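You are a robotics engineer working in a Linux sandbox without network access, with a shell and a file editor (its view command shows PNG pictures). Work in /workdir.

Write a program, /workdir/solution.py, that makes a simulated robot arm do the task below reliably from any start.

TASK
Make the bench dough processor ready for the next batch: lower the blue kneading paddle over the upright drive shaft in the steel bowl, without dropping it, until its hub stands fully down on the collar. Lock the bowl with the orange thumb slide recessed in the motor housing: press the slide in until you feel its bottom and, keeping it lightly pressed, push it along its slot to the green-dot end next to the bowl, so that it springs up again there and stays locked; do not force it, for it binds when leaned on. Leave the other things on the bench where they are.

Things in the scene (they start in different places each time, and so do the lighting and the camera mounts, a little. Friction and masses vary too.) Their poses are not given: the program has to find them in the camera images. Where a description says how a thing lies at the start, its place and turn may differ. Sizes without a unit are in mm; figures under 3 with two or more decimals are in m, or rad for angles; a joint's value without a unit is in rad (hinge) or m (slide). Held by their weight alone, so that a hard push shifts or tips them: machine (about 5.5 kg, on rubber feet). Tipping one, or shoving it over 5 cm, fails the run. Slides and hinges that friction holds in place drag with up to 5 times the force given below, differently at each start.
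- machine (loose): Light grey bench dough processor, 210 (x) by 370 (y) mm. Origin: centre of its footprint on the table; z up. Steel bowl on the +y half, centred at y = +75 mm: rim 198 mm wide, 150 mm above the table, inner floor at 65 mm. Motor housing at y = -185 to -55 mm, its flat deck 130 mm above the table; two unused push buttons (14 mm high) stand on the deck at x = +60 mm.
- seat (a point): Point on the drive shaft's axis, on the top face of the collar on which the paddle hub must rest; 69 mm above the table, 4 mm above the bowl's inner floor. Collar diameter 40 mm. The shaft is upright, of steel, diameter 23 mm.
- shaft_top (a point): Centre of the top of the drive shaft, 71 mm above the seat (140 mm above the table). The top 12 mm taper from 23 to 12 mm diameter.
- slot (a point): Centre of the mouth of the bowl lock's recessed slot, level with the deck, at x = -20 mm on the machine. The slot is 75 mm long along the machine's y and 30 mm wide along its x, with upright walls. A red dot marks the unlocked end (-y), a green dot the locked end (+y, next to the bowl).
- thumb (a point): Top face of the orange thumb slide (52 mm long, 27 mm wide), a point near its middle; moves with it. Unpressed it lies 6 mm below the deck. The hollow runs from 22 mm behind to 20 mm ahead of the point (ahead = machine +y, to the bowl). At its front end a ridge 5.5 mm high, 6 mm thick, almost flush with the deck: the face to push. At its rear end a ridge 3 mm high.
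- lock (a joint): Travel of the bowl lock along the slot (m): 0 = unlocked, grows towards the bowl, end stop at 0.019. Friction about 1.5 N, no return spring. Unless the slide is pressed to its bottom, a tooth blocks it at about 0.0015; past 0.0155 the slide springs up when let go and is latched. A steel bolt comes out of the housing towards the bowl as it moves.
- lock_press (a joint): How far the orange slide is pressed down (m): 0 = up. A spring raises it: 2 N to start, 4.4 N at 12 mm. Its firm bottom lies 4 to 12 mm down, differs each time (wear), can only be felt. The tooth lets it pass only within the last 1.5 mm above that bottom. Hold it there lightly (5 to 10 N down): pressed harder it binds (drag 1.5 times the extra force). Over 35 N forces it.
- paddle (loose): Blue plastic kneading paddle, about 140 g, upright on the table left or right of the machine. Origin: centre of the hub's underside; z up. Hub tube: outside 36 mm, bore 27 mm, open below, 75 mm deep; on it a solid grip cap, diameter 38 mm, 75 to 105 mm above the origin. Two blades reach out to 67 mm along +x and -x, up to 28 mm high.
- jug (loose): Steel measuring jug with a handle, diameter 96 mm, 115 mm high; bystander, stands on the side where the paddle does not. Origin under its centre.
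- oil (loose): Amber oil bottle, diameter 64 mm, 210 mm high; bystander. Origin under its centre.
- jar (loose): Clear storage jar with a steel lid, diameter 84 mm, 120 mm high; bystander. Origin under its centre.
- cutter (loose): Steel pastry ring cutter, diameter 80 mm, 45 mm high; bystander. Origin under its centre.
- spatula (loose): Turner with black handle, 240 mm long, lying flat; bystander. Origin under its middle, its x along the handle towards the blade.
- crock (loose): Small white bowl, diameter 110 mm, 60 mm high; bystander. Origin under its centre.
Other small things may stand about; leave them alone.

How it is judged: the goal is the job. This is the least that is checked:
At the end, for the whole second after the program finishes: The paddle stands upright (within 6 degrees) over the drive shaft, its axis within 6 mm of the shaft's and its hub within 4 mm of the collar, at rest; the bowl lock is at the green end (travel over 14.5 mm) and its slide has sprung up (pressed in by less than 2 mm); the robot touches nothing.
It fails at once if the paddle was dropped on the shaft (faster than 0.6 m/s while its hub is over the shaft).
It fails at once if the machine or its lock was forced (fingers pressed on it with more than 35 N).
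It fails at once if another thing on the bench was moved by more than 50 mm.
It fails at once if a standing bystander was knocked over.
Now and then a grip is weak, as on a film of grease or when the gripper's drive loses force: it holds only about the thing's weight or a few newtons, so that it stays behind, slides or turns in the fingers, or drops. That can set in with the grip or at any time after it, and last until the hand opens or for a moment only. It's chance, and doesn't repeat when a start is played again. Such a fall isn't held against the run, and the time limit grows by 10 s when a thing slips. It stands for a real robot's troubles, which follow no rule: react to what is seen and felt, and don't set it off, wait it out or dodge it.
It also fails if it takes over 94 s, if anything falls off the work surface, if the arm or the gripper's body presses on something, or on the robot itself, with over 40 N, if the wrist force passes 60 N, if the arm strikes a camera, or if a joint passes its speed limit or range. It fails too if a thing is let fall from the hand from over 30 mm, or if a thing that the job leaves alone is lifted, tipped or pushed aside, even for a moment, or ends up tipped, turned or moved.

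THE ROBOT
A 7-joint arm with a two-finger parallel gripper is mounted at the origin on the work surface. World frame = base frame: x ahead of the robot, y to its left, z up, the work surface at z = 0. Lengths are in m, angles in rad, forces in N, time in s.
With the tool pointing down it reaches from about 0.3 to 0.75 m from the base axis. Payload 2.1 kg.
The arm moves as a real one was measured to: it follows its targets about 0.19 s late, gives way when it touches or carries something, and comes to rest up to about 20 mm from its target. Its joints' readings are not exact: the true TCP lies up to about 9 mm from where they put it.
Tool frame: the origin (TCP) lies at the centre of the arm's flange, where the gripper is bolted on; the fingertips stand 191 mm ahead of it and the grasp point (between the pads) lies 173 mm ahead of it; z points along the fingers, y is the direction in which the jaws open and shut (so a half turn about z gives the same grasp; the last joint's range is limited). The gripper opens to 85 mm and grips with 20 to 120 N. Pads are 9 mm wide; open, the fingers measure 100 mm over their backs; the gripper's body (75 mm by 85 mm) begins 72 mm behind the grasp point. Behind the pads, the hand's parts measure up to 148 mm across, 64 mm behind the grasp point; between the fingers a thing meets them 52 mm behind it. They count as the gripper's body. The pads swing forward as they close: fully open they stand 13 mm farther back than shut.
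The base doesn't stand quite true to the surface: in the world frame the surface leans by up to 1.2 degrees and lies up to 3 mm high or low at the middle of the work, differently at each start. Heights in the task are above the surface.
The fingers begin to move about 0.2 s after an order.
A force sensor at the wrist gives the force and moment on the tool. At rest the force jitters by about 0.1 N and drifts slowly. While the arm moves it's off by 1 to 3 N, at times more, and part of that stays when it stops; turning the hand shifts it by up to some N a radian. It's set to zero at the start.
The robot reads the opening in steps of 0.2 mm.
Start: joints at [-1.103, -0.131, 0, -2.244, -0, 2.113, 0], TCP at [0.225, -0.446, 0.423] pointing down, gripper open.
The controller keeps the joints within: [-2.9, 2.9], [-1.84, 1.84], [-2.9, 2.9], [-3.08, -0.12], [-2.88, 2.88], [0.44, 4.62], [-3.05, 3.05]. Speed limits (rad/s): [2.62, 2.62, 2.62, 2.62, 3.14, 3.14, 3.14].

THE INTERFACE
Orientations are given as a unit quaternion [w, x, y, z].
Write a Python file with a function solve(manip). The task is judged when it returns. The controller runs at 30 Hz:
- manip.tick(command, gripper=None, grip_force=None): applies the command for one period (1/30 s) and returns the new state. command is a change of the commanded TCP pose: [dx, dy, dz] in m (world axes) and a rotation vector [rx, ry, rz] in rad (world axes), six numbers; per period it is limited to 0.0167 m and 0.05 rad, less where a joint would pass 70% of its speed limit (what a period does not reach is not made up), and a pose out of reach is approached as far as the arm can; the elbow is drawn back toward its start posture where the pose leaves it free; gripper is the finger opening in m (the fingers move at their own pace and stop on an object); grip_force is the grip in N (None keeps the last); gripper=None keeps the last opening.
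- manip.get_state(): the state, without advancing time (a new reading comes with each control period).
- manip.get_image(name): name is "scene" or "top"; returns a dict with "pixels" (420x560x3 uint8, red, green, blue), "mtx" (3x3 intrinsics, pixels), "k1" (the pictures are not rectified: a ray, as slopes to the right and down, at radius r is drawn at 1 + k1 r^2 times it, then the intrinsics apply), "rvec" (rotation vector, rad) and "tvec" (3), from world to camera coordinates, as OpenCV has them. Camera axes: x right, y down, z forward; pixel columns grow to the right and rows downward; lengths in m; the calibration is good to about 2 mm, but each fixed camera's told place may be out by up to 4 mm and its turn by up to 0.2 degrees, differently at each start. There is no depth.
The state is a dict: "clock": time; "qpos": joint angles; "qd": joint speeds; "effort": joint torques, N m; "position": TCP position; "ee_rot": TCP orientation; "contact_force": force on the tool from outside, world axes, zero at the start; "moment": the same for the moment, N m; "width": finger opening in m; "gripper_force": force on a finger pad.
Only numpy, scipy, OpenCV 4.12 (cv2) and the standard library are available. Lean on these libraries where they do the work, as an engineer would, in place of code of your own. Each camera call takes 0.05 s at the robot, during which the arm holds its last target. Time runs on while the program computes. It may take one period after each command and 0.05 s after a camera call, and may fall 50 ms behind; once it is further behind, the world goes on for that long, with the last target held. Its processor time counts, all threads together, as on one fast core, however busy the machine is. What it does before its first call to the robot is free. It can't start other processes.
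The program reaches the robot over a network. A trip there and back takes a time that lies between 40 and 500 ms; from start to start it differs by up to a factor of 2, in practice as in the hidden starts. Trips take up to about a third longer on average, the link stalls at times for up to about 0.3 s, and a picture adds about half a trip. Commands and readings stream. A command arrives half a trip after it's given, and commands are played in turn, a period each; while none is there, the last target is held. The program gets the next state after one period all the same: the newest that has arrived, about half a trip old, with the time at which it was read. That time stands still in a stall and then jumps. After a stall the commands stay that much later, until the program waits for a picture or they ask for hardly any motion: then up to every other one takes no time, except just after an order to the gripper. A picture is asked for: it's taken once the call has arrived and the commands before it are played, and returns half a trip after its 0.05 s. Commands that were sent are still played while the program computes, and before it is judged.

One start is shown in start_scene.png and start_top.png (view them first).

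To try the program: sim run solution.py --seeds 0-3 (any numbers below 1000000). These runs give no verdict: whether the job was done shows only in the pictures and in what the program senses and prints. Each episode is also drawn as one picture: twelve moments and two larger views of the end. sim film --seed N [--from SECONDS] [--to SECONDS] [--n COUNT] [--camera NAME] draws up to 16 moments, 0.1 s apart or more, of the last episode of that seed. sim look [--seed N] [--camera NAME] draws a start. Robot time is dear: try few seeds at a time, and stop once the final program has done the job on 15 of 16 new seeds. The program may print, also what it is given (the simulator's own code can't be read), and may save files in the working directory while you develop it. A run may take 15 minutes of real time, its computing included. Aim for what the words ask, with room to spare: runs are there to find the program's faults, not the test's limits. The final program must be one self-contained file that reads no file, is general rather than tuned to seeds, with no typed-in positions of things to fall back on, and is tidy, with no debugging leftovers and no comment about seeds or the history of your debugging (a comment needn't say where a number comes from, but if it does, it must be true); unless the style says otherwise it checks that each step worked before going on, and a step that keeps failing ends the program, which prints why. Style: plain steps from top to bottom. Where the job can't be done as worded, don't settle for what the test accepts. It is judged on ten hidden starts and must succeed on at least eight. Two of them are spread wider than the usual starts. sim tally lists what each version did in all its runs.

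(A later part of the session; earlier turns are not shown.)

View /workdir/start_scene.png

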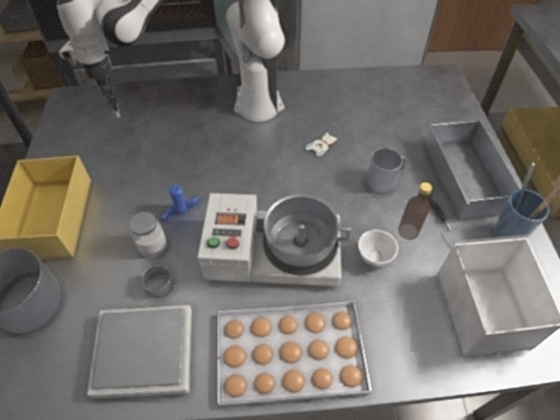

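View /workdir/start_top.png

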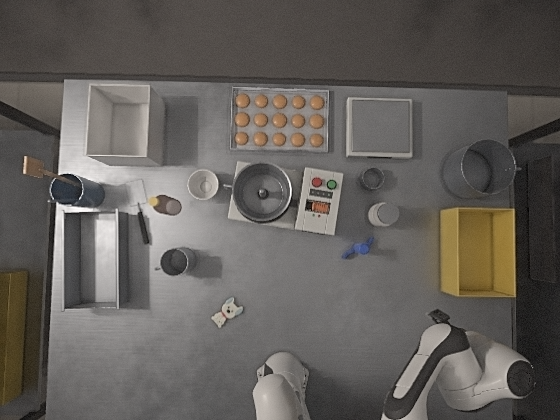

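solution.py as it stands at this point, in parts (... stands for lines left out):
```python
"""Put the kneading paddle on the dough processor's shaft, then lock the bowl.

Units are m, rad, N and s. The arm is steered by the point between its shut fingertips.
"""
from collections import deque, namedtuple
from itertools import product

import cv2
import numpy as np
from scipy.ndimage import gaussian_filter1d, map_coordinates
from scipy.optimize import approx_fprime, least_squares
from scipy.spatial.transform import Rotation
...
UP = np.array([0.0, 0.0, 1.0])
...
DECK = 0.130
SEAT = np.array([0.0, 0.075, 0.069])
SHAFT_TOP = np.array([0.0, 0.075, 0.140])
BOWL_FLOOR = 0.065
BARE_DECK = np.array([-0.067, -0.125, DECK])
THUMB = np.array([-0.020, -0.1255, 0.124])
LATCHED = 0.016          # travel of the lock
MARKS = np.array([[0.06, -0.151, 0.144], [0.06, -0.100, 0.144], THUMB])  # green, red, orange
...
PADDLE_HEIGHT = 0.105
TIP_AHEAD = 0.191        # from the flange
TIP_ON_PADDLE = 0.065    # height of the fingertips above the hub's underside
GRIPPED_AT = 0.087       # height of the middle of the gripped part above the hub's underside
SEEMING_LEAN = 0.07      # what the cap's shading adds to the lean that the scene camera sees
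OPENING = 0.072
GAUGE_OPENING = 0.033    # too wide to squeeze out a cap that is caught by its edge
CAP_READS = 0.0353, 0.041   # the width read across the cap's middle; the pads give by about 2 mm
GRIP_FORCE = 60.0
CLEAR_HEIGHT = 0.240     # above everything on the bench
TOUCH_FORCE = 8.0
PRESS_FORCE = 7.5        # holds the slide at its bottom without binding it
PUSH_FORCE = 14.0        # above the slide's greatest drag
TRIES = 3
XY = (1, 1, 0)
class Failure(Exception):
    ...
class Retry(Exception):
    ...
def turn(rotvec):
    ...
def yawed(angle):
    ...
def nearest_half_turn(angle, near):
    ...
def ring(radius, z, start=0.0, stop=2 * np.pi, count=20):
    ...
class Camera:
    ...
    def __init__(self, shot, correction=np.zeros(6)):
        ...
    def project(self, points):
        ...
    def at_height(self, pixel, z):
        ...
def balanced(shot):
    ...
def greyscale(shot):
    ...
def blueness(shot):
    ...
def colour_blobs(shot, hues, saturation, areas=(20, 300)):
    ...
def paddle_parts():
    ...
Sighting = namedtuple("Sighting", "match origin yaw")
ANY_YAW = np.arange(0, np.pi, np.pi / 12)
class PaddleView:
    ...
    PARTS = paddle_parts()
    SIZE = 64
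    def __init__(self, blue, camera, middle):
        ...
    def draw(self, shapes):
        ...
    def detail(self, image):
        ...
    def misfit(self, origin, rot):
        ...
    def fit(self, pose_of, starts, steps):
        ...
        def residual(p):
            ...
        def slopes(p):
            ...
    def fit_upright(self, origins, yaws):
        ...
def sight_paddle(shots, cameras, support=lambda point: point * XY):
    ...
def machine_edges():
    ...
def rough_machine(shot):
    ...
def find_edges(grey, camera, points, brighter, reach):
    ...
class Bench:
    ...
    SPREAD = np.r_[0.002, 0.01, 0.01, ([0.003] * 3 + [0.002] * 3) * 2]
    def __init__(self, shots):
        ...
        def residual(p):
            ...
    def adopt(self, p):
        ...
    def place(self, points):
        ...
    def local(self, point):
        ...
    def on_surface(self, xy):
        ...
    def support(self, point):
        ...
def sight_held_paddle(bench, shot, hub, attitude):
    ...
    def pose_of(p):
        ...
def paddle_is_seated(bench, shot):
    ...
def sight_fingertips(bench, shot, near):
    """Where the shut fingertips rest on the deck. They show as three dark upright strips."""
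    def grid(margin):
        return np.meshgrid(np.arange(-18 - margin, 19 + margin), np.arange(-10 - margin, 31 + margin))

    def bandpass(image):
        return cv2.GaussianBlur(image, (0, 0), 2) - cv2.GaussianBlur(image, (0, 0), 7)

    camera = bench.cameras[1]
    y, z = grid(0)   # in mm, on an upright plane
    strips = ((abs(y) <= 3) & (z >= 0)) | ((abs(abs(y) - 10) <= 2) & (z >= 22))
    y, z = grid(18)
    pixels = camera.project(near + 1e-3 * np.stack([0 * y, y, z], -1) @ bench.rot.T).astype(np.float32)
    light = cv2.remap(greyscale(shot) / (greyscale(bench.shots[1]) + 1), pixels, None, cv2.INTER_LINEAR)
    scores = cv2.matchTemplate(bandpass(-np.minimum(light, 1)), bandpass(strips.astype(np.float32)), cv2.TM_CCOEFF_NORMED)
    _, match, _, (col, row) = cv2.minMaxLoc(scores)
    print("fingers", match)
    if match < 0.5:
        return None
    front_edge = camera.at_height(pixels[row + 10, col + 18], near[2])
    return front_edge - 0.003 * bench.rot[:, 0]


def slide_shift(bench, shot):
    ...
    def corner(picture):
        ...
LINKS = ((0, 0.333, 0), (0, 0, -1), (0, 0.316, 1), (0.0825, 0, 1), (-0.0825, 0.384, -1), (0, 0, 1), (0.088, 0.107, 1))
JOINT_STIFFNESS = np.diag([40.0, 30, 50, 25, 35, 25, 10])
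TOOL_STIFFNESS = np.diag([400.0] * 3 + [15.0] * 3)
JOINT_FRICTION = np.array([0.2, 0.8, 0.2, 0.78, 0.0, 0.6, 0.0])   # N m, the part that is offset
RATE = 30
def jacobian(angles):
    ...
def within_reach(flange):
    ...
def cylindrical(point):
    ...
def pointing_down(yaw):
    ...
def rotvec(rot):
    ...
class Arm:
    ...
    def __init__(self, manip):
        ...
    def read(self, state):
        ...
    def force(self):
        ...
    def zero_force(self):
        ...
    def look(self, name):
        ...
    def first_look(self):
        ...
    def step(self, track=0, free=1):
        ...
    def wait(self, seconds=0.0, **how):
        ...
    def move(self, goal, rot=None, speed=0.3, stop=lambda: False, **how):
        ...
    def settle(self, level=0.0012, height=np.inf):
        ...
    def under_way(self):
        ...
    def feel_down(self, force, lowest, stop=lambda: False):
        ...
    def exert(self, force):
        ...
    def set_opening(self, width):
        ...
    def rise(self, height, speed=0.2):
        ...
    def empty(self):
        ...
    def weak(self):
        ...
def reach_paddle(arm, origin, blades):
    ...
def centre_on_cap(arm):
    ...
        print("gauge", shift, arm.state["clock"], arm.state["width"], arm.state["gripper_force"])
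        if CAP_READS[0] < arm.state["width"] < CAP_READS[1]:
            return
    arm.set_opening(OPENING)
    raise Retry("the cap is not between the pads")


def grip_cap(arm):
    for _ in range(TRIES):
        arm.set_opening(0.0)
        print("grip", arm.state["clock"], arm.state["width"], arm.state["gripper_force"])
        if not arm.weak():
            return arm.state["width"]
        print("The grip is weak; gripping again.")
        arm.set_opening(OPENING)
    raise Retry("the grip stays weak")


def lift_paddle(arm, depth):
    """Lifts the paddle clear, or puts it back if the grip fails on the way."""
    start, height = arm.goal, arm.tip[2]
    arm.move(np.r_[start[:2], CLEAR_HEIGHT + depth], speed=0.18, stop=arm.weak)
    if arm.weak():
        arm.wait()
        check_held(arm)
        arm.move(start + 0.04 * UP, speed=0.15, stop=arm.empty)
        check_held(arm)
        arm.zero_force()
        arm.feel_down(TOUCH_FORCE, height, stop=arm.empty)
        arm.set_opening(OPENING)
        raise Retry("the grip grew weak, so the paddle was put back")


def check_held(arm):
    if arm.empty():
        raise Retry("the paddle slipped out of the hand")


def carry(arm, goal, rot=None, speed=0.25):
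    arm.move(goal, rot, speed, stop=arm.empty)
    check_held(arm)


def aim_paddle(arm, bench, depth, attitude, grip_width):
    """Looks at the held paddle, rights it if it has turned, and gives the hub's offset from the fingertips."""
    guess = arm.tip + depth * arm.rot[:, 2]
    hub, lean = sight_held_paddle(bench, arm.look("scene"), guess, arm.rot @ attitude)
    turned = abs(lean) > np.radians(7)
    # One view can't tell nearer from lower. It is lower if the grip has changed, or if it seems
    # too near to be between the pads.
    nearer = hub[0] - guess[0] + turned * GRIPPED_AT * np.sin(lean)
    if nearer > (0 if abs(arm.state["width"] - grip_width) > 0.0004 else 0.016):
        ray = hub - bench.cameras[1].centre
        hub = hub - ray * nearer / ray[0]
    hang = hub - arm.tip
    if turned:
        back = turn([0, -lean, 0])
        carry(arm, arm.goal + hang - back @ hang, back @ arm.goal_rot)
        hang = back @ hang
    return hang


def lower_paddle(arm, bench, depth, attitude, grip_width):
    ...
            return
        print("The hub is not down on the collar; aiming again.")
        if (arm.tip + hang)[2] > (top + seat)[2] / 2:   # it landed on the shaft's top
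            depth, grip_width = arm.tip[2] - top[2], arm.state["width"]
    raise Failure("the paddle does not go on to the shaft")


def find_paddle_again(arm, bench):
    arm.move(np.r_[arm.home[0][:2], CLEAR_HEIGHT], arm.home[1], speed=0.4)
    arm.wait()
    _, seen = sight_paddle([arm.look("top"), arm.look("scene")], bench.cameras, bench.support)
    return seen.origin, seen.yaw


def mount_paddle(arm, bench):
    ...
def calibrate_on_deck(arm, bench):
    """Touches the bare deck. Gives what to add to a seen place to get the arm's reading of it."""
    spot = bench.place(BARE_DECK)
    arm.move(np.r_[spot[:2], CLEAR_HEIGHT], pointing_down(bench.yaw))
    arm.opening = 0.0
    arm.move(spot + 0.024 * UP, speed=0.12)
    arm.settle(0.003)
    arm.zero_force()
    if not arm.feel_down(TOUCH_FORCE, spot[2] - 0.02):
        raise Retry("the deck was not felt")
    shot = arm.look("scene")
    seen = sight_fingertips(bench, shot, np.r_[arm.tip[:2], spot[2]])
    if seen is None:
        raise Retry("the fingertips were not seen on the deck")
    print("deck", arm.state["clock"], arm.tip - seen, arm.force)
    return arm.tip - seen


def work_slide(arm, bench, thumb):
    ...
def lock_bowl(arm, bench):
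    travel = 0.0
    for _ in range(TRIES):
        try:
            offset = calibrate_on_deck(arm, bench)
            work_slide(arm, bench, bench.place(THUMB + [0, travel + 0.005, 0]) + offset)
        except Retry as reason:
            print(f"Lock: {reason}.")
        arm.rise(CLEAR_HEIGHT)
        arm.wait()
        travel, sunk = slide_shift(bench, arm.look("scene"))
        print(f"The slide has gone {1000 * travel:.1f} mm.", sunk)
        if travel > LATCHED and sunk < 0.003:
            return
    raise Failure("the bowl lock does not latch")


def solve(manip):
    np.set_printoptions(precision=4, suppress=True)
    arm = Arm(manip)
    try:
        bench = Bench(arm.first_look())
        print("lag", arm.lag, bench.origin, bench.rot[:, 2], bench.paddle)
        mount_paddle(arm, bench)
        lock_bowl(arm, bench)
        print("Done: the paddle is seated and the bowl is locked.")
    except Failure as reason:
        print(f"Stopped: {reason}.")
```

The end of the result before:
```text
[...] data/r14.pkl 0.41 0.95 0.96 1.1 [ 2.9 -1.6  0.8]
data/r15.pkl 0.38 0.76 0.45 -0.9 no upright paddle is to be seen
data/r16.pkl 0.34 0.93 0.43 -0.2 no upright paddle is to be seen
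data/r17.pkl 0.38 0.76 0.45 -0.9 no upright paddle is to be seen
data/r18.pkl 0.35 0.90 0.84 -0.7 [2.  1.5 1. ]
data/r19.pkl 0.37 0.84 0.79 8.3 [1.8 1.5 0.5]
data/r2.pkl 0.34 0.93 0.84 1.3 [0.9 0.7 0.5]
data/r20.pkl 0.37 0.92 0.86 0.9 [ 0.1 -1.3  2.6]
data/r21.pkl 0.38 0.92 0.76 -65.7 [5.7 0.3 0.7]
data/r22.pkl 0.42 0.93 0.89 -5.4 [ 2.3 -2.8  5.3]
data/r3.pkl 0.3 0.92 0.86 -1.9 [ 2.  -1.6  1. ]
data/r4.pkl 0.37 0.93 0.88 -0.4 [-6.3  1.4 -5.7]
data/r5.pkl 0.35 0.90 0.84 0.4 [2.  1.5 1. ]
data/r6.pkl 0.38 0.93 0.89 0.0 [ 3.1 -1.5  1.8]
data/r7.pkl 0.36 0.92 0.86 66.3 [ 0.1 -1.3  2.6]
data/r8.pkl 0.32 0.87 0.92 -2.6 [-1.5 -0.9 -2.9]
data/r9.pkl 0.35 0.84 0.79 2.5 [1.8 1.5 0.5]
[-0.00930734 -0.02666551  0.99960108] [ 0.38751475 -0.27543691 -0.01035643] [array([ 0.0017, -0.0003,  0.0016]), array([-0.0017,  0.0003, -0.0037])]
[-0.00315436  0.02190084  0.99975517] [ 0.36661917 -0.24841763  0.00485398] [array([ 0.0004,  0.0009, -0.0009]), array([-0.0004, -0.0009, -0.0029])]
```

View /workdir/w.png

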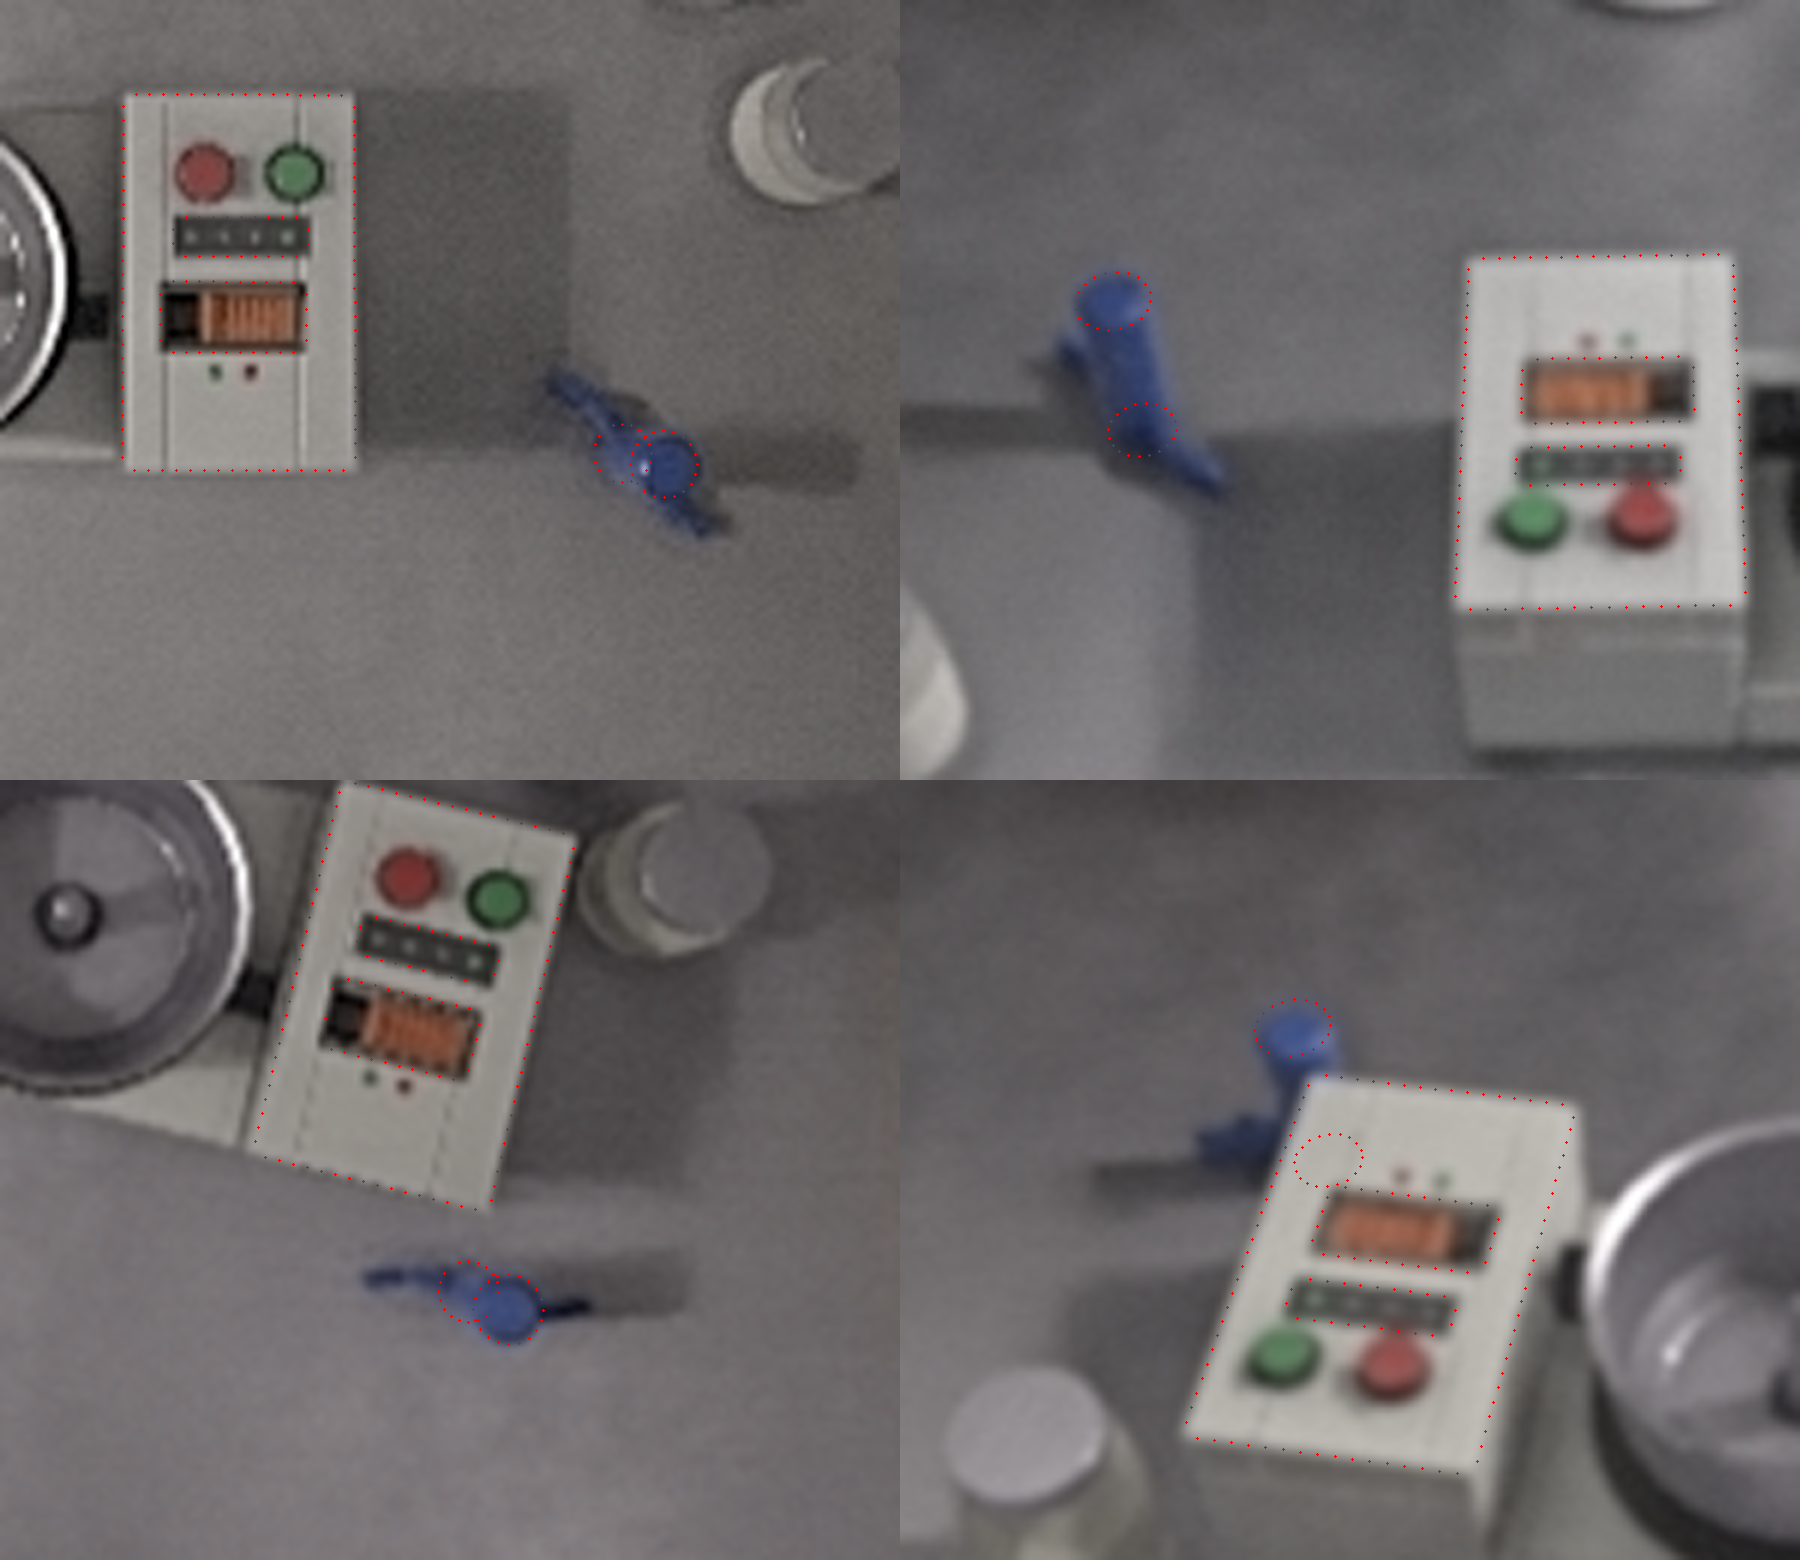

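```bash
cd /workdir; python3 - <<'E'
import re
s=open('solution.py').read()
def rep(a,b):
    global s
    assert s.count(a)==1,a
    s=s.replace(a,b)
s=re.sub(r'^ *print\("(held|seated|fingers|gauge|grip|seat|deck|bottom|end|lag)".*\n','',s,flags=re.M)
rep("    np.set_printoptions(precision=4, suppress=True)\n","")
rep(' mm.", sunk)',' mm.")')
rep('''    shot = arm.look("scene")
    seen = sight_fingertips(bench, shot, np.r_[arm.tip[:2], spot[2]])
    if seen is None:
        raise Retry("the fingertips were not seen on the deck")
    return arm.tip - seen
''','''    shot = arm.look("scene")
    return arm.tip - sight_fingertips(bench, shot, np.r_[arm.tip[:2], spot[2]])
''')
rep('''    if match < 0.5:
        return None
''','''    if match < 0.4:
        raise Retry("the fingertips are not to be seen on the deck")
''')
i=s.index("def check_held");j=s.index("def aim_paddle");blk=s[i:j];s=s[:i]+s[j:]
rep("def lift_paddle",blk+"def lift_paddle")
rep('''def grip_cap(arm):
''','''def grip_cap(arm):
    """Shuts the fingers until the grip is firm. Gives the width that it reads."""
''')
rep('''def find_paddle_again(arm, bench):
''','''def find_paddle_again(arm, bench):
    """Takes the arm out of the cameras' view and looks where the paddle stands now."""
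''')
rep('''    Units are''' if False else '''Units are m, rad, N and s. The arm is steered by the point between its shut fingertips.
''','''1. Find the machine and the paddle in both cameras.
2. Grip the paddle's cap, centred by feel, and carry it over the shaft.
3. Sight the hub against the shaft and lower it until the collar is felt.
4. Touch the deck with the shut fingertips, to learn where they really are.
5. Press the slide to its bottom, push it to its stop, and see that it has latched.

Units are m, rad, N and s. The arm is steered by the point between its shut fingertips.
''')
open('solution.py','w').write(s)
E
cat solution.py; awk 'length>120' solution.py
```

```text
"""Put the kneading paddle on the dough processor's shaft, then lock the bowl.

1. Find the machine and the paddle in both cameras.
2. Grip the paddle's cap, centred by feel, and carry it over the shaft.
3. Sight the hub against the shaft and lower it until the collar is felt.
4. Touch the deck with the shut fingertips, to learn where they really are.
5. Press the slide to its bottom, push it to its stop, and see that it has latched.

Units are m, rad, N and s. The arm is steered by the point between its shut fingertips.
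"""
from collections import deque, namedtuple
from itertools import product

import cv2
import numpy as np
from scipy.ndimage import gaussian_filter1d, map_coordinates
from scipy.optimize import approx_fprime, least_squares
from scipy.spatial.transform import Rotation

cv2.setNumThreads(1)

UP = np.array([0.0, 0.0, 1.0])

# The machine, in its own frame.
DECK = 0.130
SEAT = np.array([0.0, 0.075, 0.069])
SHAFT_TOP = np.array([0.0, 0.075, 0.140])
BOWL_FLOOR = 0.065
BARE_DECK = np.array([-0.067, -0.125, DECK])
THUMB = np.array([-0.020, -0.1255, 0.124])
LATCHED = 0.016          # travel of the lock
MARKS = np.array([[0.06, -0.151, 0.144], [0.06, -0.100, 0.144], THUMB])  # green, red, orange

# The paddle and the hand.
PADDLE_HEIGHT = 0.105
TIP_AHEAD = 0.191        # from the flange
TIP_ON_PADDLE = 0.065    # height of the fingertips above the hub's underside
GRIPPED_AT = 0.087       # height of the middle of the gripped part above the hub's underside
SEEMING_LEAN = 0.07      # what the cap's shading adds to the lean that the scene camera sees
OPENING = 0.072
GAUGE_OPENING = 0.033    # too wide to squeeze out a cap that is caught by its edge
CAP_READS = 0.0353, 0.041   # the width read across the cap's middle; the pads give by about 2 mm
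GRIP_FORCE = 60.0
CLEAR_HEIGHT = 0.240     # above everything on the bench

TOUCH_FORCE = 8.0
PRESS_FORCE = 7.5        # holds the slide at its bottom without binding it
PUSH_FORCE = 14.0        # above the slide's greatest drag
TRIES = 3
XY = (1, 1, 0)


class Failure(Exception):
    """The job cannot go on."""


class Retry(Exception):
    """A step did not work, but can be tried again."""


def turn(rotvec):
    return cv2.Rodrigues(np.asarray(rotvec, float))[0]


def yawed(angle):
    return turn([0, 0, angle])


def nearest_half_turn(angle, near):
    return near + (angle - near + np.pi / 2) % np.pi - np.pi / 2


def ring(radius, z, start=0.0, stop=2 * np.pi, count=20):
    angle = np.linspace(start, stop, count, endpoint=False)
    return np.c_[radius * np.cos(angle), radius * np.sin(angle), np.full(count, z)]


# ---------------------------------------------------------------- pictures

class Camera:
    """A camera's geometry, optionally corrected by a shift and a turn of its mount."""

    def __init__(self, shot, correction=np.zeros(6)):
        told = turn(shot["rvec"])
        self.mtx, self.k1 = np.array(shot["mtx"]), shot["k1"]
        self.centre = -told.T @ shot["tvec"] + correction[:3]
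        self.rot = told @ turn(correction[3:])

    def project(self, points):
        p = (points - self.centre) @ self.rot.T
        slope = p[..., :2] / p[..., 2:]
        slope = slope * (1 + self.k1 * (slope ** 2).sum(-1, keepdims=True))
        return slope @ self.mtx[:2, :2].T + self.mtx[:2, 2]

    def at_height(self, pixel, z):
        slope = cv2.undistortPoints(np.array([[pixel]], float), self.mtx, np.array([self.k1, 0, 0, 0]))
        ray = self.rot.T @ np.append(slope, 1)
        return self.centre + ray * (z - self.centre[2]) / ray[2]


def balanced(shot):
    """The picture with the light's tint taken out, so that the steel bench is grey."""
    rgb = shot["pixels"].astype(np.float32)
    h, w = rgb.shape[:2]
    bench = np.median(rgb[h // 3:3 * h // 4:3, w // 4:3 * w // 4:3].reshape(-1, 3), 0)
    return rgb * (bench.mean() / bench)


def greyscale(shot):
    return cv2.cvtColor(shot["pixels"], cv2.COLOR_RGB2GRAY).astype(np.float32)


def blueness(shot):
    rgb = balanced(shot)
    return np.maximum(rgb[..., 2] - np.maximum(rgb[..., 0], rgb[..., 1]), 0)


def colour_blobs(shot, hues, saturation, areas=(20, 300)):
    """Pixel centres of the patches whose hue (degrees) and area lie in the given ranges."""
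    rgb = cv2.GaussianBlur(balanced(shot), (0, 0), 0.7)
    hue, sat, value = cv2.split(cv2.cvtColor(rgb, cv2.COLOR_RGB2HSV))
    mask = ((hue - hues[0]) % 360 < hues[1] - hues[0]) & (sat > saturation) & (value > 35)
    _, _, stats, centres = cv2.connectedComponentsWithStats(mask.astype(np.uint8))
    return [c for s, c in zip(stats[1:], centres[1:]) if areas[0] <= s[cv2.CC_STAT_AREA] <= areas[1]]


# ---------------------------------------------------------------- finding the paddle

def paddle_parts():
    """The paddle as convex pieces: tube, cap, and two blades of two slabs each."""
    parts = [np.r_[ring(0.018, 0), ring(0.018, 0.075)], np.r_[ring(0.019, 0.075), ring(0.019, PADDLE_HEIGHT)]]
    slabs = ((0.017, 0.042, 0.028), (0.042, 0.064 + 0.010j, 0.024))
    for side, (start, end, top) in product((1, -1), slabs):
        across = 0.0053j * (end - start) / abs(end - start)
        corners = side * np.array([start + across, start - across, end + across, end - across])
        parts.append(np.array([[c.real, c.imag, z] for c in corners for z in (0.005, top)]))
    return parts


Sighting = namedtuple("Sighting", "match origin yaw")
ANY_YAW = np.arange(0, np.pi, np.pi / 12)


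class PaddleView:
    """Compares the blue in a patch of a picture with the paddle's silhouette."""
    PARTS = paddle_parts()
    SIZE = 64

    def __init__(self, blue, camera, middle):
        self.camera = camera
        centre = camera.project(middle).round().astype(int)
        self.corner = np.clip(centre - self.SIZE // 2, 0, np.array(blue.shape[::-1]) - self.SIZE)
        self.blue = blue[self.corner[1]:, self.corner[0]:][:self.SIZE, :self.SIZE]
        self.u, self.v = np.meshgrid(*[np.linspace(-1, 1, self.SIZE, dtype=np.float32)] * 2)
        self.visible = np.ones_like(self.blue)

    def draw(self, shapes):
        canvas = np.zeros((4 * self.SIZE,) * 2, np.uint8)
        for shape in shapes:
            corners = ((self.camera.project(shape) - self.corner) * 4 + 1.5) * 16
            cv2.fillConvexPoly(canvas, cv2.convexHull(corners.round().astype(np.int32)), 255, shift=4)
        small = cv2.resize(canvas, (self.SIZE,) * 2, interpolation=cv2.INTER_AREA)
        return cv2.GaussianBlur(small.astype(np.float32) / 255, (0, 0), 1.9)

    def detail(self, image):
        """High-passed, to be rid of the paddle's soft reflections in the steel."""
        return ((image - cv2.GaussianBlur(image, (0, 0), 3)) * self.visible).ravel().astype(float)

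    def misfit(self, origin, rot):
        """What is left of the patch once the best-shaded silhouette is taken from it."""
        body = self.draw([origin + part @ rot.T for part in self.PARTS])
        cap = self.draw([origin + ring(0.019, PADDLE_HEIGHT) @ rot.T])
        basis = np.stack([self.detail(b) for b in (body, cap, body * self.u, body * self.v)], 1)
        seen = self.detail(self.blue)
        return seen - basis @ np.linalg.solve(basis.T @ basis + np.diag([1e-3, 0.1, 0.01, 0.01]), basis.T @ seen)

    def fit(self, pose_of, starts, steps):
        """Best parameters for pose_of, and the share of the patch that they explain."""
        start = min(starts, key=lambda p: (self.misfit(*pose_of(p)) ** 2).sum())

        def residual(p):
            return self.misfit(*pose_of(start + p * steps))

        def slopes(p):
            return (approx_fprime(p, residual, 1.0) + approx_fprime(p, residual, -1.0)) / 2

        fit = least_squares(residual, np.zeros(len(steps)), slopes, loss="soft_l1", f_scale=1.5,
                            x_scale=5, ftol=1e-3, max_nfev=12)
        return start + fit.x * steps, 1 - (fit.fun ** 2).sum() / ((self.detail(self.blue) ** 2).sum() + 1e-9)

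    def fit_upright(self, origins, yaws):
        """An upright paddle at the height of the given first guesses."""
        z = origins[0][2]
        found, match = self.fit(lambda p: (np.r_[p[:2], z], yawed(p[2])),
                                [np.r_[o[:2], a] for o in origins for a in yaws], np.array([0.001, 0.001, 0.03]))
        return Sighting(match, np.r_[found[:2], z], found[2])


def sight_paddle(shots, cameras, support=lambda point: point * XY):
    """Each camera's sighting of the standing paddle, and the clearer of the two.

    Glare or the bottle may spoil either view, so the bluest spots of both are tried in turn.
    """
    blues = [blueness(shot) for shot in shots]
    untried = [cv2.GaussianBlur(blue, (0, 0), 3) for blue in blues]
    tried = []
    for first in (0, 1, 0, 1):
        spot = cv2.minMaxLoc(untried[first])[3]
        cv2.circle(untried[first], spot, 30, 0, -1)
        floor = support(cameras[first].at_height(spot, 0.1))[2]
        guesses = [np.r_[cameras[first].at_height(spot, floor + z)[:2], floor] for z in (0.1, 0.08, 0.06, 0.04)]
        views = [PaddleView(blue, camera, guesses[1] + 0.05 * UP) for blue, camera in zip(blues, cameras)]
        one = views[first].fit_upright(guesses, ANY_YAW)
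        other = views[1 - first].fit_upright([one.origin + [dx, 0, 0] for dx in (-0.008, 0, 0.008)], [one.yaw])
        tried.append((other, one) if first else (one, other))
        if one.match > 0.75:
            break
    pair = max(tried, key=lambda pair: pair[0].match + pair[1].match)
    clearer = max(pair, key=lambda sighting: sighting.match)
    if clearer.match < 0.55:
        raise Failure("no upright paddle is to be seen")
    return pair, clearer


# ---------------------------------------------------------------- finding the machine

def machine_edges():
    """Points on the machine's edges, each with the direction in which it gets brighter."""
    edges = []
    # The deck, the lamp panel and the slot's frame: centre, half sizes, +1 if dark inside.
    for centre, half, sign in (((0, -0.120), (0.105, 0.065), -1), ((0.025, -0.1212), (0.011, 0.038), 1),
                               ((-0.020, -0.1168), (0.0197, 0.0407), 1)):
        for axis, side in product((0, 1), (1, -1)):
            out, along, length = side * np.eye(3)[axis], np.eye(3)[1 - axis], half[1 - axis]
            for s in np.linspace(-1, 1, max(2, int(length / 0.004))) * (length - 0.007):
                edges.append(np.r_[np.r_[centre, DECK] + half[axis] * out + s * along, sign * out])
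    return np.hsplit(np.array(edges), 2)


def rough_machine(shot):
    """The machine's x, y and yaw from its two buttons and the slide."""
    camera = Camera(shot)
    colours = ((95, 170), 0.16), ((-20, 9), 0.3), ((10, 40), 0.35)
    spots = [[camera.at_height(c, mark[2]) @ [1, 1j, 0] for c in colour_blobs(shot, *colour)]
             for colour, mark in zip(colours, MARKS)]
    model = MARKS @ [1, 1j, 0]
    best, pose = 0.012, None
    for seen in map(np.array, product(*spots)):
        yaw = np.angle(np.vdot(model - model.mean(), seen - seen.mean()))
        origin = seen - model * np.exp(1j * yaw)
        if origin.std() < best:
            best, pose = origin.std(), [origin.mean().real, origin.mean().imag, yaw]
    if pose is None:
        raise Failure("the machine's buttons and slide are not to be seen")
    return pose


def find_edges(grey, camera, points, brighter, reach):
    """Searches across each expected edge; gives which were found, their pixels and normals."""
    at = camera.project(points)
    along = camera.project(points + 1e-3 * np.cross(brighter, UP)) - at
    normal = along[:, ::-1] * [1, -1] / np.linalg.norm(along, axis=1, keepdims=True)
    normal *= np.sign(((camera.project(points + 1e-3 * brighter) - at) * normal).sum(1, keepdims=True))
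    steps = np.arange(-reach - 1, reach + 1.01, 0.1)
    line = at[:, None] + steps[:, None] * normal[:, None]
    profile = map_coordinates(grey, [line[..., 1], line[..., 0]], order=1, mode="nearest")
    slope = 10 * gaussian_filter1d(profile, 6, order=1, mode="nearest")[:, 10:-10]
    peak = slope.argmax(1)
    found = (slope.max(1) > 4) & (peak > 0) & (peak < slope.shape[1] - 1)
    return found, at + steps[10 + peak, None] * normal, normal


class Bench:
    """The machine, the paddle, the surface's lean and the cameras' mounts, fitted together."""
    # Expected size of the surface's height and lean, and of each mount's shift and turn.
    SPREAD = np.r_[0.002, 0.01, 0.01, ([0.003] * 3 + [0.002] * 3) * 2]

    def __init__(self, shots):
        self.shots = shots
        told = [Camera(shot) for shot in shots]
        sightings, clearer = sight_paddle(shots, told)
        self.paddle_yaw = clearer.yaw
        paddle_pixels = [camera.project(s.origin + 0.05 * UP) for camera, s in zip(told, sightings)]
        paddle_weights = [7 * s.match ** 5 * (s.match > 0.5) for s in sightings]   # per pixel
        points, brighter = machine_edges()
        greys = [greyscale(shot) for shot in shots]

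        def residual(p):
            self.adopt(p)
            out = [p[5:] / self.SPREAD]
            for camera, (found, at, normal), pixel, weight in zip(self.cameras, edges, paddle_pixels, paddle_weights):
                out.append(((camera.project(self.place(points)) - at) * normal).sum(1)[found] / 0.8)
                out.append((camera.project(self.paddle + 0.05 * self.rot[:, 2]) - pixel) * weight)
            return np.concatenate(out)

        p = np.r_[rough_machine(shots[0]), clearer.origin[:2], np.zeros(len(self.SPREAD))]
        self.adopt(p)
        for reach in (5, 3, 1.5):
            edges = [find_edges(grey, camera, self.place(points), brighter @ self.rot.T, reach)
                     for grey, camera in zip(greys, self.cameras)]
            p = least_squares(residual, p, loss="soft_l1", x_scale=0.002, ftol=1e-4).x
            self.adopt(p)
        if min(found.mean() for found, _, _ in edges) < 0.5:
            raise Failure("the machine's outline does not match the pictures")

    def adopt(self, p):
        self.yaw = p[2]
        self.origin = np.r_[p[:2], p[5]]
        self.rot = turn([p[6], p[7], 0]) @ yawed(self.yaw)
        self.paddle = self.on_surface(p[3:5])
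        self.cameras = [Camera(shot, c) for shot, c in zip(self.shots, (p[8:14], p[14:20]))]

    def place(self, points):
        """From the machine's frame to the world."""
        return self.origin + points @ self.rot.T

    def local(self, point):
        return (point - self.origin) @ self.rot

    def on_surface(self, xy):
        return np.r_[xy[:2], self.origin[2] - (xy[:2] - self.origin[:2]) @ self.rot[:2, 2] / self.rot[2, 2]]

    def support(self, point):
        """The point under the given one on which a thing would stand: bench, deck or bowl floor."""
        x, y, _ = self.local(point)
        if np.hypot(x, y - SEAT[1]) < 0.095:
            return self.on_surface(point) + BOWL_FLOOR * UP
        return self.on_surface(point) + DECK * UP * (abs(x) < 0.105 and -0.185 < y < -0.055)


# ---------------------------------------------------------------- checks by the scene camera
< truncated lines 332-433 >
..."Steers the fingertips, allowing for the link's delay and for friction in the joints."""

    def __init__(self, manip):
        self.manip = manip
        self.forces = deque(maxlen=6)
        self.read(manip.get_state())
        self.sent = self.asked = np.array(self.state["position"]), self.rot
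        self.goal, self.goal_rot = self.home = self.tip, self.rot
        self.trim = np.zeros(3)       # added to the goal, for the arm's sag
        self.sliding = np.zeros(7)    # the way each joint last moved, -1 to 1
        self.tare = np.zeros(3)
        self.lag = RATE               # periods from a command to the reading that shows its effect
        self.history = deque([(self.goal, self.trim)] * 2 * RATE, maxlen=2 * RATE)
        self.give = None              # the arm's compliance, m/N
        self.opening = None

    def read(self, state):
        self.state = state
        self.rot = Rotation.from_quat(state["ee_rot"], scalar_first=True).as_matrix()
        self.tip = state["position"] + TIP_AHEAD * self.rot[:, 2]
        self.forces.append(np.array(state["contact_force"]))

    @property
    def force(self):
        return np.mean(list(self.forces)[-3:], 0) - self.tare

    def zero_force(self):
        self.tare = np.mean(self.forces, 0)

    def look(self, name):
        shot = self.manip.get_image(name)
        self.read(self.manip.get_state())
        return shot

    def first_look(self):
        """A picture from each camera. A picture takes one and a half trips, which tells the lag."""
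        top = self.look("top")
        before = self.state["clock"]
        scene = self.look("scene")
        trip = np.clip((self.state["clock"] - before - 0.05) / 1.5, 0.04, 0.6)
        self.lag = round((1.15 * trip + 0.27) * RATE)
        return top, scene

    def step(self, track=0, free=1):
        """One period. Both arguments pick world axes: along track the trim closes the gap to
        the goal, and along free the fingertips can follow it, so that joint friction is offset."""
        old_goal, old_trim = self.history[-self.lag]
        wanted = np.clip(old_trim + old_goal - self.tip, -0.025, 0.025)
        self.trim = self.trim + 0.1 * np.multiply(track, wanted - self.trim)
        self.history.append((self.goal, self.trim))
        flange = within_reach(self.goal + self.trim - TIP_AHEAD * self.goal_rot[:, 2])

        jac = jacobian(self.state["qpos"])
        motion = np.r_[(flange - self.asked[0]) * free, rotvec(self.goal_rot @ self.asked[1].T)]
        self.sliding = np.clip(self.sliding + np.linalg.pinv(jac) @ motion / 0.0015, -1, 1)
        self.asked = flange, self.goal_rot
        give = jac @ np.linalg.inv(JOINT_STIFFNESS + jac.T @ TOOL_STIFFNESS @ jac)
        lead = give @ (JOINT_FRICTION * self.sliding)
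        self.give = (give @ jac.T)[:3, :3]

        shift = flange + lead[:3] - self.sent[0]
        twist = rotvec(turn(lead[3:]) @ self.goal_rot @ self.sent[1].T)
        shift *= min(1, 0.015 / (np.linalg.norm(shift) + 1e-9))
        twist *= min(1, 0.045 / (np.linalg.norm(twist) + 1e-9))
        self.sent = self.sent[0] + shift, turn(twist) @ self.sent[1]
        self.read(self.manip.tick(np.r_[shift, twist], self.opening, GRIP_FORCE))

    def wait(self, seconds=0.0, **how):
        """Until the readings have caught up with the commands, and then the given time."""
        for _ in range(self.lag + round(seconds * RATE)):
            self.step(**how)

    def move(self, goal, rot=None, speed=0.3, stop=lambda: False, **how):
        """A smooth move at the given mean speed, on an arc about the base."""
        start, start_rot = cylindrical(self.goal), self.goal_rot
        way = cylindrical(goal) - start
        twist = np.zeros(3) if rot is None else rotvec(rot @ start_rot.T)
        length = np.linalg.norm(way * [1, start[0] + way[0] / 2, 1])
        seconds = max(length / speed, np.linalg.norm(twist) / 0.8) + 0.25
        for u in np.linspace(0, 1, round(seconds * RATE) + 1)[1:]:
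            u = u * u * (3 - 2 * u)
            radius, bearing, z = start + u * way
            self.goal = np.array([radius * np.cos(bearing), radius * np.sin(bearing), z])
            self.goal_rot = turn(u * twist) @ start_rot
            self.step(**how)
            if stop():
                break

    def settle(self, level=0.0012, height=np.inf):
        """Trims until the fingertips rest within the given distances of the goal."""
        self.wait()
        for _ in range(2 * RATE):
            error = self.tip - self.goal
            if np.hypot(*error[:2]) < level and abs(error[2]) < height:
                return
            self.step(track=(1, 1, np.isfinite(height)))
        if np.hypot(*error[:2]) > level + 0.006 or abs(error[2]) > height + 0.006:
            raise Retry("the arm does not reach its goal")

    def under_way(self):
        """The shift of the goal that the readings don't show yet."""
        return self.goal - self.history[-self.lag][0]

    def feel_down(self, force, lowest, stop=lambda: False):
        """Goes down until something firm bears the force. False if nothing does above lowest."""
        heights = deque(maxlen=8)
        for _ in range(15 * RATE):
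            missing = (force - self.force[2]) * self.give[2, 2] + self.under_way()[2]
            self.goal = self.goal - UP * np.clip(0.2 * missing, -0.02 / RATE, 0.02 / RATE)
            untouched = np.linalg.norm(self.force) < 1.2
            self.step(track=np.multiply(XY, untouched), free=untouched)
            heights.append(self.tip[2])
            if self.force[2] > 0.8 * force and len(heights) == 8 and np.ptp(heights) < 0.0005:
                return True
            if self.tip[2] < lowest or stop():
                break
        return False

    def exert(self, force):
        """One period of pressing with the given force vector on a level surface."""
        self.goal = self.goal + 0.2 * (self.give @ (force + self.force) - self.under_way())
        self.step(free=XY)

    def set_opening(self, width):
        """Opens or shuts the fingers and waits until they have stopped."""
        self.opening = width
        self.wait(0.1)
        widths = deque(maxlen=7)
        for _ in range(2 * RATE):
            self.step()
            widths.append(self.state["width"])
            if len(widths) == 7 and np.ptp(widths) < 0.0005:
                break

    def rise(self, height, speed=0.2):
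        self.move(np.r_[self.goal[:2], max(height, self.goal[2])], speed=speed)

    def empty(self):
        return self.state["width"] < 0.025

    def weak(self):
        return self.empty() or self.state["gripper_force"] < GRIP_FORCE / 2


# ---------------------------------------------------------------- the steps

def reach_paddle(arm, origin, blades):
    """Brings the open fingers down around the cap."""
    grasp = origin + TIP_ON_PADDLE * UP
    # The jaws open along the blades, which keep that room free.
    yaw = nearest_half_turn(blades + np.pi / 2, np.arctan2(origin[1], origin[0]) / 2)
    arm.opening = OPENING
    arm.move(np.r_[grasp[:2], max(CLEAR_HEIGHT, grasp[2] + 0.07)], pointing_down(yaw))
    arm.move(grasp + 0.07 * UP, speed=0.15)
    arm.settle(0.003)
    arm.zero_force()
    arm.move(grasp, speed=0.06, track=XY, stop=lambda: arm.force[2] > 5)
    arm.settle(0.0015, 0.003)
    if arm.force[2] > 5:
        raise Retry("the fingers landed on something")


def centre_on_cap(arm):
    """The narrow pads gauge the round cap: if it reads too thin they are off its middle, and try beside."""
    start = arm.goal
    for shift in (0, 0.007, -0.007, 0.014, -0.014):
        if shift:
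            arm.set_opening(OPENING)
            arm.move(start + shift * arm.goal_rot[:, 0], speed=0.05)
            arm.settle(0.002)
        arm.set_opening(GAUGE_OPENING)
        if CAP_READS[0] < arm.state["width"] < CAP_READS[1]:
            return
    arm.set_opening(OPENING)
    raise Retry("the cap is not between the pads")


def grip_cap(arm):
    """Shuts the fingers until the grip is firm. Gives the width that it reads."""
    for _ in range(TRIES):
        arm.set_opening(0.0)
        if not arm.weak():
            return arm.state["width"]
        print("The grip is weak; gripping again.")
        arm.set_opening(OPENING)
    raise Retry("the grip stays weak")


def check_held(arm):
    if arm.empty():
        raise Retry("the paddle slipped out of the hand")


def carry(arm, goal, rot=None, speed=0.25):
    arm.move(goal, rot, speed, stop=arm.empty)
    check_held(arm)


def lift_paddle(arm, depth):
    """Lifts the paddle clear, or puts it back if the grip fails on the way."""
    start, height = arm.goal, arm.tip[2]
    arm.move(np.r_[start[:2], CLEAR_HEIGHT + depth], speed=0.18, stop=arm.weak)
    if arm.weak():
        arm.wait()
        check_held(arm)
        arm.move(start + 0.04 * UP, speed=0.15, stop=arm.empty)
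        check_held(arm)
        arm.zero_force()
        arm.feel_down(TOUCH_FORCE, height, stop=arm.empty)
        arm.set_opening(OPENING)
        raise Retry("the grip grew weak, so the paddle was put back")


def aim_paddle(arm, bench, depth, attitude, grip_width):
    """Looks at the held paddle, rights it if it has turned, and gives the hub's offset from the fingertips."""
    guess = arm.tip + depth * arm.rot[:, 2]
    hub, lean = sight_held_paddle(bench, arm.look("scene"), guess, arm.rot @ attitude)
    turned = abs(lean) > np.radians(7)
    # One view can't tell nearer from lower. It is lower if the grip has changed, or if it seems
    # too near to be between the pads.
    nearer = hub[0] - guess[0] + turned * GRIPPED_AT * np.sin(lean)
    if nearer > (0 if abs(arm.state["width"] - grip_width) > 0.0004 else 0.016):
        ray = hub - bench.cameras[1].centre
        hub = hub - ray * nearer / ray[0]
    hang = hub - arm.tip
    if turned:
        back = turn([0, -lean, 0])
        carry(arm, arm.goal + hang - back @ hang, back @ arm.goal_rot)
        hang = back @ hang
    return hang


def lower_paddle(arm, bench, depth, attitude, grip_width):
    """Takes the gripped paddle over the shaft, lowers it on to the collar and lets go."""
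    top, seat = bench.place(SHAFT_TOP), bench.place(SEAT)
    carry(arm, np.r_[top[:2], CLEAR_HEIGHT + depth], pointing_down(0))
    for _ in range(TRIES):
        carry(arm, np.r_[arm.goal[:2], top[2] + 0.05 + depth], speed=0.12)
        arm.wait()
        check_held(arm)
        hang = aim_paddle(arm, bench, depth, attitude, grip_width)
        carry(arm, top - hang + 0.014 * UP, speed=0.06)
        arm.settle()
        arm.zero_force()
        arm.feel_down(TOUCH_FORCE, (seat - hang)[2] - 0.010, stop=arm.empty)
        check_held(arm)
        if paddle_is_seated(bench, arm.look("scene")):
            arm.set_opening(OPENING)
            return
        print("The hub is not down on the collar; aiming again.")
        if (arm.tip + hang)[2] > (top + seat)[2] / 2:   # it landed on the shaft's top
            depth, grip_width = arm.tip[2] - top[2], arm.state["width"]
    raise Failure("the paddle does not go on to the shaft")


def find_paddle_again(arm, bench):
    """Takes the arm out of the cameras' view and looks where the paddle stands now."""
    arm.move(np.r_[arm.home[0][:2], CLEAR_HEIGHT], arm.home[1], speed=0.4)
    arm.wait()
    _, seen = sight_paddle([arm.look("top"), arm.look("scene")], bench.cameras, bench.support)
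    return seen.origin, seen.yaw


def mount_paddle(arm, bench):
    origin, blades = bench.paddle, bench.paddle_yaw
    for attempt in range(TRIES):
        if attempt:
            origin, blades = find_paddle_again(arm, bench)
        try:
            reach_paddle(arm, origin, blades)
            centre_on_cap(arm)
            grip_width = grip_cap(arm)
            depth, attitude = arm.tip[2] - origin[2], arm.rot.T @ yawed(blades)   # of the hub, in the hand
            lift_paddle(arm, depth)
            lower_paddle(arm, bench, depth, attitude, grip_width)
        except Retry as reason:
            print(f"Paddle: {reason}.")
            if arm.opening == 0 and not arm.empty():
                raise Failure(reason)
        arm.rise(CLEAR_HEIGHT)
        if paddle_is_seated(bench, arm.look("scene")):
            return
    raise Failure("the paddle could not be put on the shaft")


def calibrate_on_deck(arm, bench):
    """Touches the bare deck. Gives what to add to a seen place to get the arm's reading of it."""
    spot = bench.place(BARE_DECK)
    arm.move(np.r_[spot[:2], CLEAR_HEIGHT], pointing_down(bench.yaw))
    arm.opening = 0.0
    arm.move(spot + 0.024 * UP, speed=0.12)
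    arm.settle(0.003)
    arm.zero_force()
    if not arm.feel_down(TOUCH_FORCE, spot[2] - 0.02):
        raise Retry("the deck was not felt")
    shot = arm.look("scene")
    return arm.tip - sight_fingertips(bench, shot, np.r_[arm.tip[:2], spot[2]])


def work_slide(arm, bench, thumb):
    """Presses the slide to its bottom, pushes it to its end stop and lets it go."""
    ahead = bench.rot[:, 1]
    arm.rise(thumb[2] + 0.022, speed=0.08)
    arm.move(thumb + 0.022 * UP, speed=0.1)
    arm.move(thumb + 0.014 * UP, speed=0.05)
    arm.settle(0.0015)
    arm.zero_force()
    if not arm.feel_down(PRESS_FORCE, thumb[2] - 0.02):
        raise Retry("the slide's bottom was not felt")
    if arm.tip[2] > thumb[2] + 0.002:
        raise Retry("the fingertips missed the slot")

    progress = deque(maxlen=12)
    for _ in range(10 * RATE):
        push = -arm.force @ ahead
        arm.exert(min(push + 5, PUSH_FORCE) * ahead - PRESS_FORCE * UP)
        progress.append((arm.tip - thumb) @ ahead)
        at_stop = push > 0.85 * PUSH_FORCE and np.ptp(progress) < 0.0005
        if at_stop or progress[-1] > 0.045:
            break

    # Ease off the push first, so that the fingers leave the ridge freely.
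    arm.move(np.r_[(arm.tip + 0.004 * ahead)[:2], arm.goal[2]], speed=0.05, free=0)
    arm.rise(thumb[2] + 0.02, speed=0.05)


def lock_bowl(arm, bench):
    travel = 0.0
    for _ in range(TRIES):
        try:
            offset = calibrate_on_deck(arm, bench)
            work_slide(arm, bench, bench.place(THUMB + [0, travel + 0.005, 0]) + offset)
        except Retry as reason:
            print(f"Lock: {reason}.")
        arm.rise(CLEAR_HEIGHT)
        arm.wait()
        travel, sunk = slide_shift(bench, arm.look("scene"))
        print(f"The slide has gone {1000 * travel:.1f} mm.")
        if travel > LATCHED and sunk < 0.003:
            return
    raise Failure("the bowl lock does not latch")


def solve(manip):
    arm = Arm(manip)
    try:
        bench = Bench(arm.first_look())
        mount_paddle(arm, bench)
        lock_bowl(arm, bench)
        print("Done: the paddle is seated and the bowl is locked.")
    except Failure as reason:
        print(f"Stopped: {reason}.")
    scores = cv2.matchTemplate(bandpass(-np.minimum(light, 1)), bandpass(strips.astype(np.float32)), cv2.TM_CCOEFF_NORMED)
```

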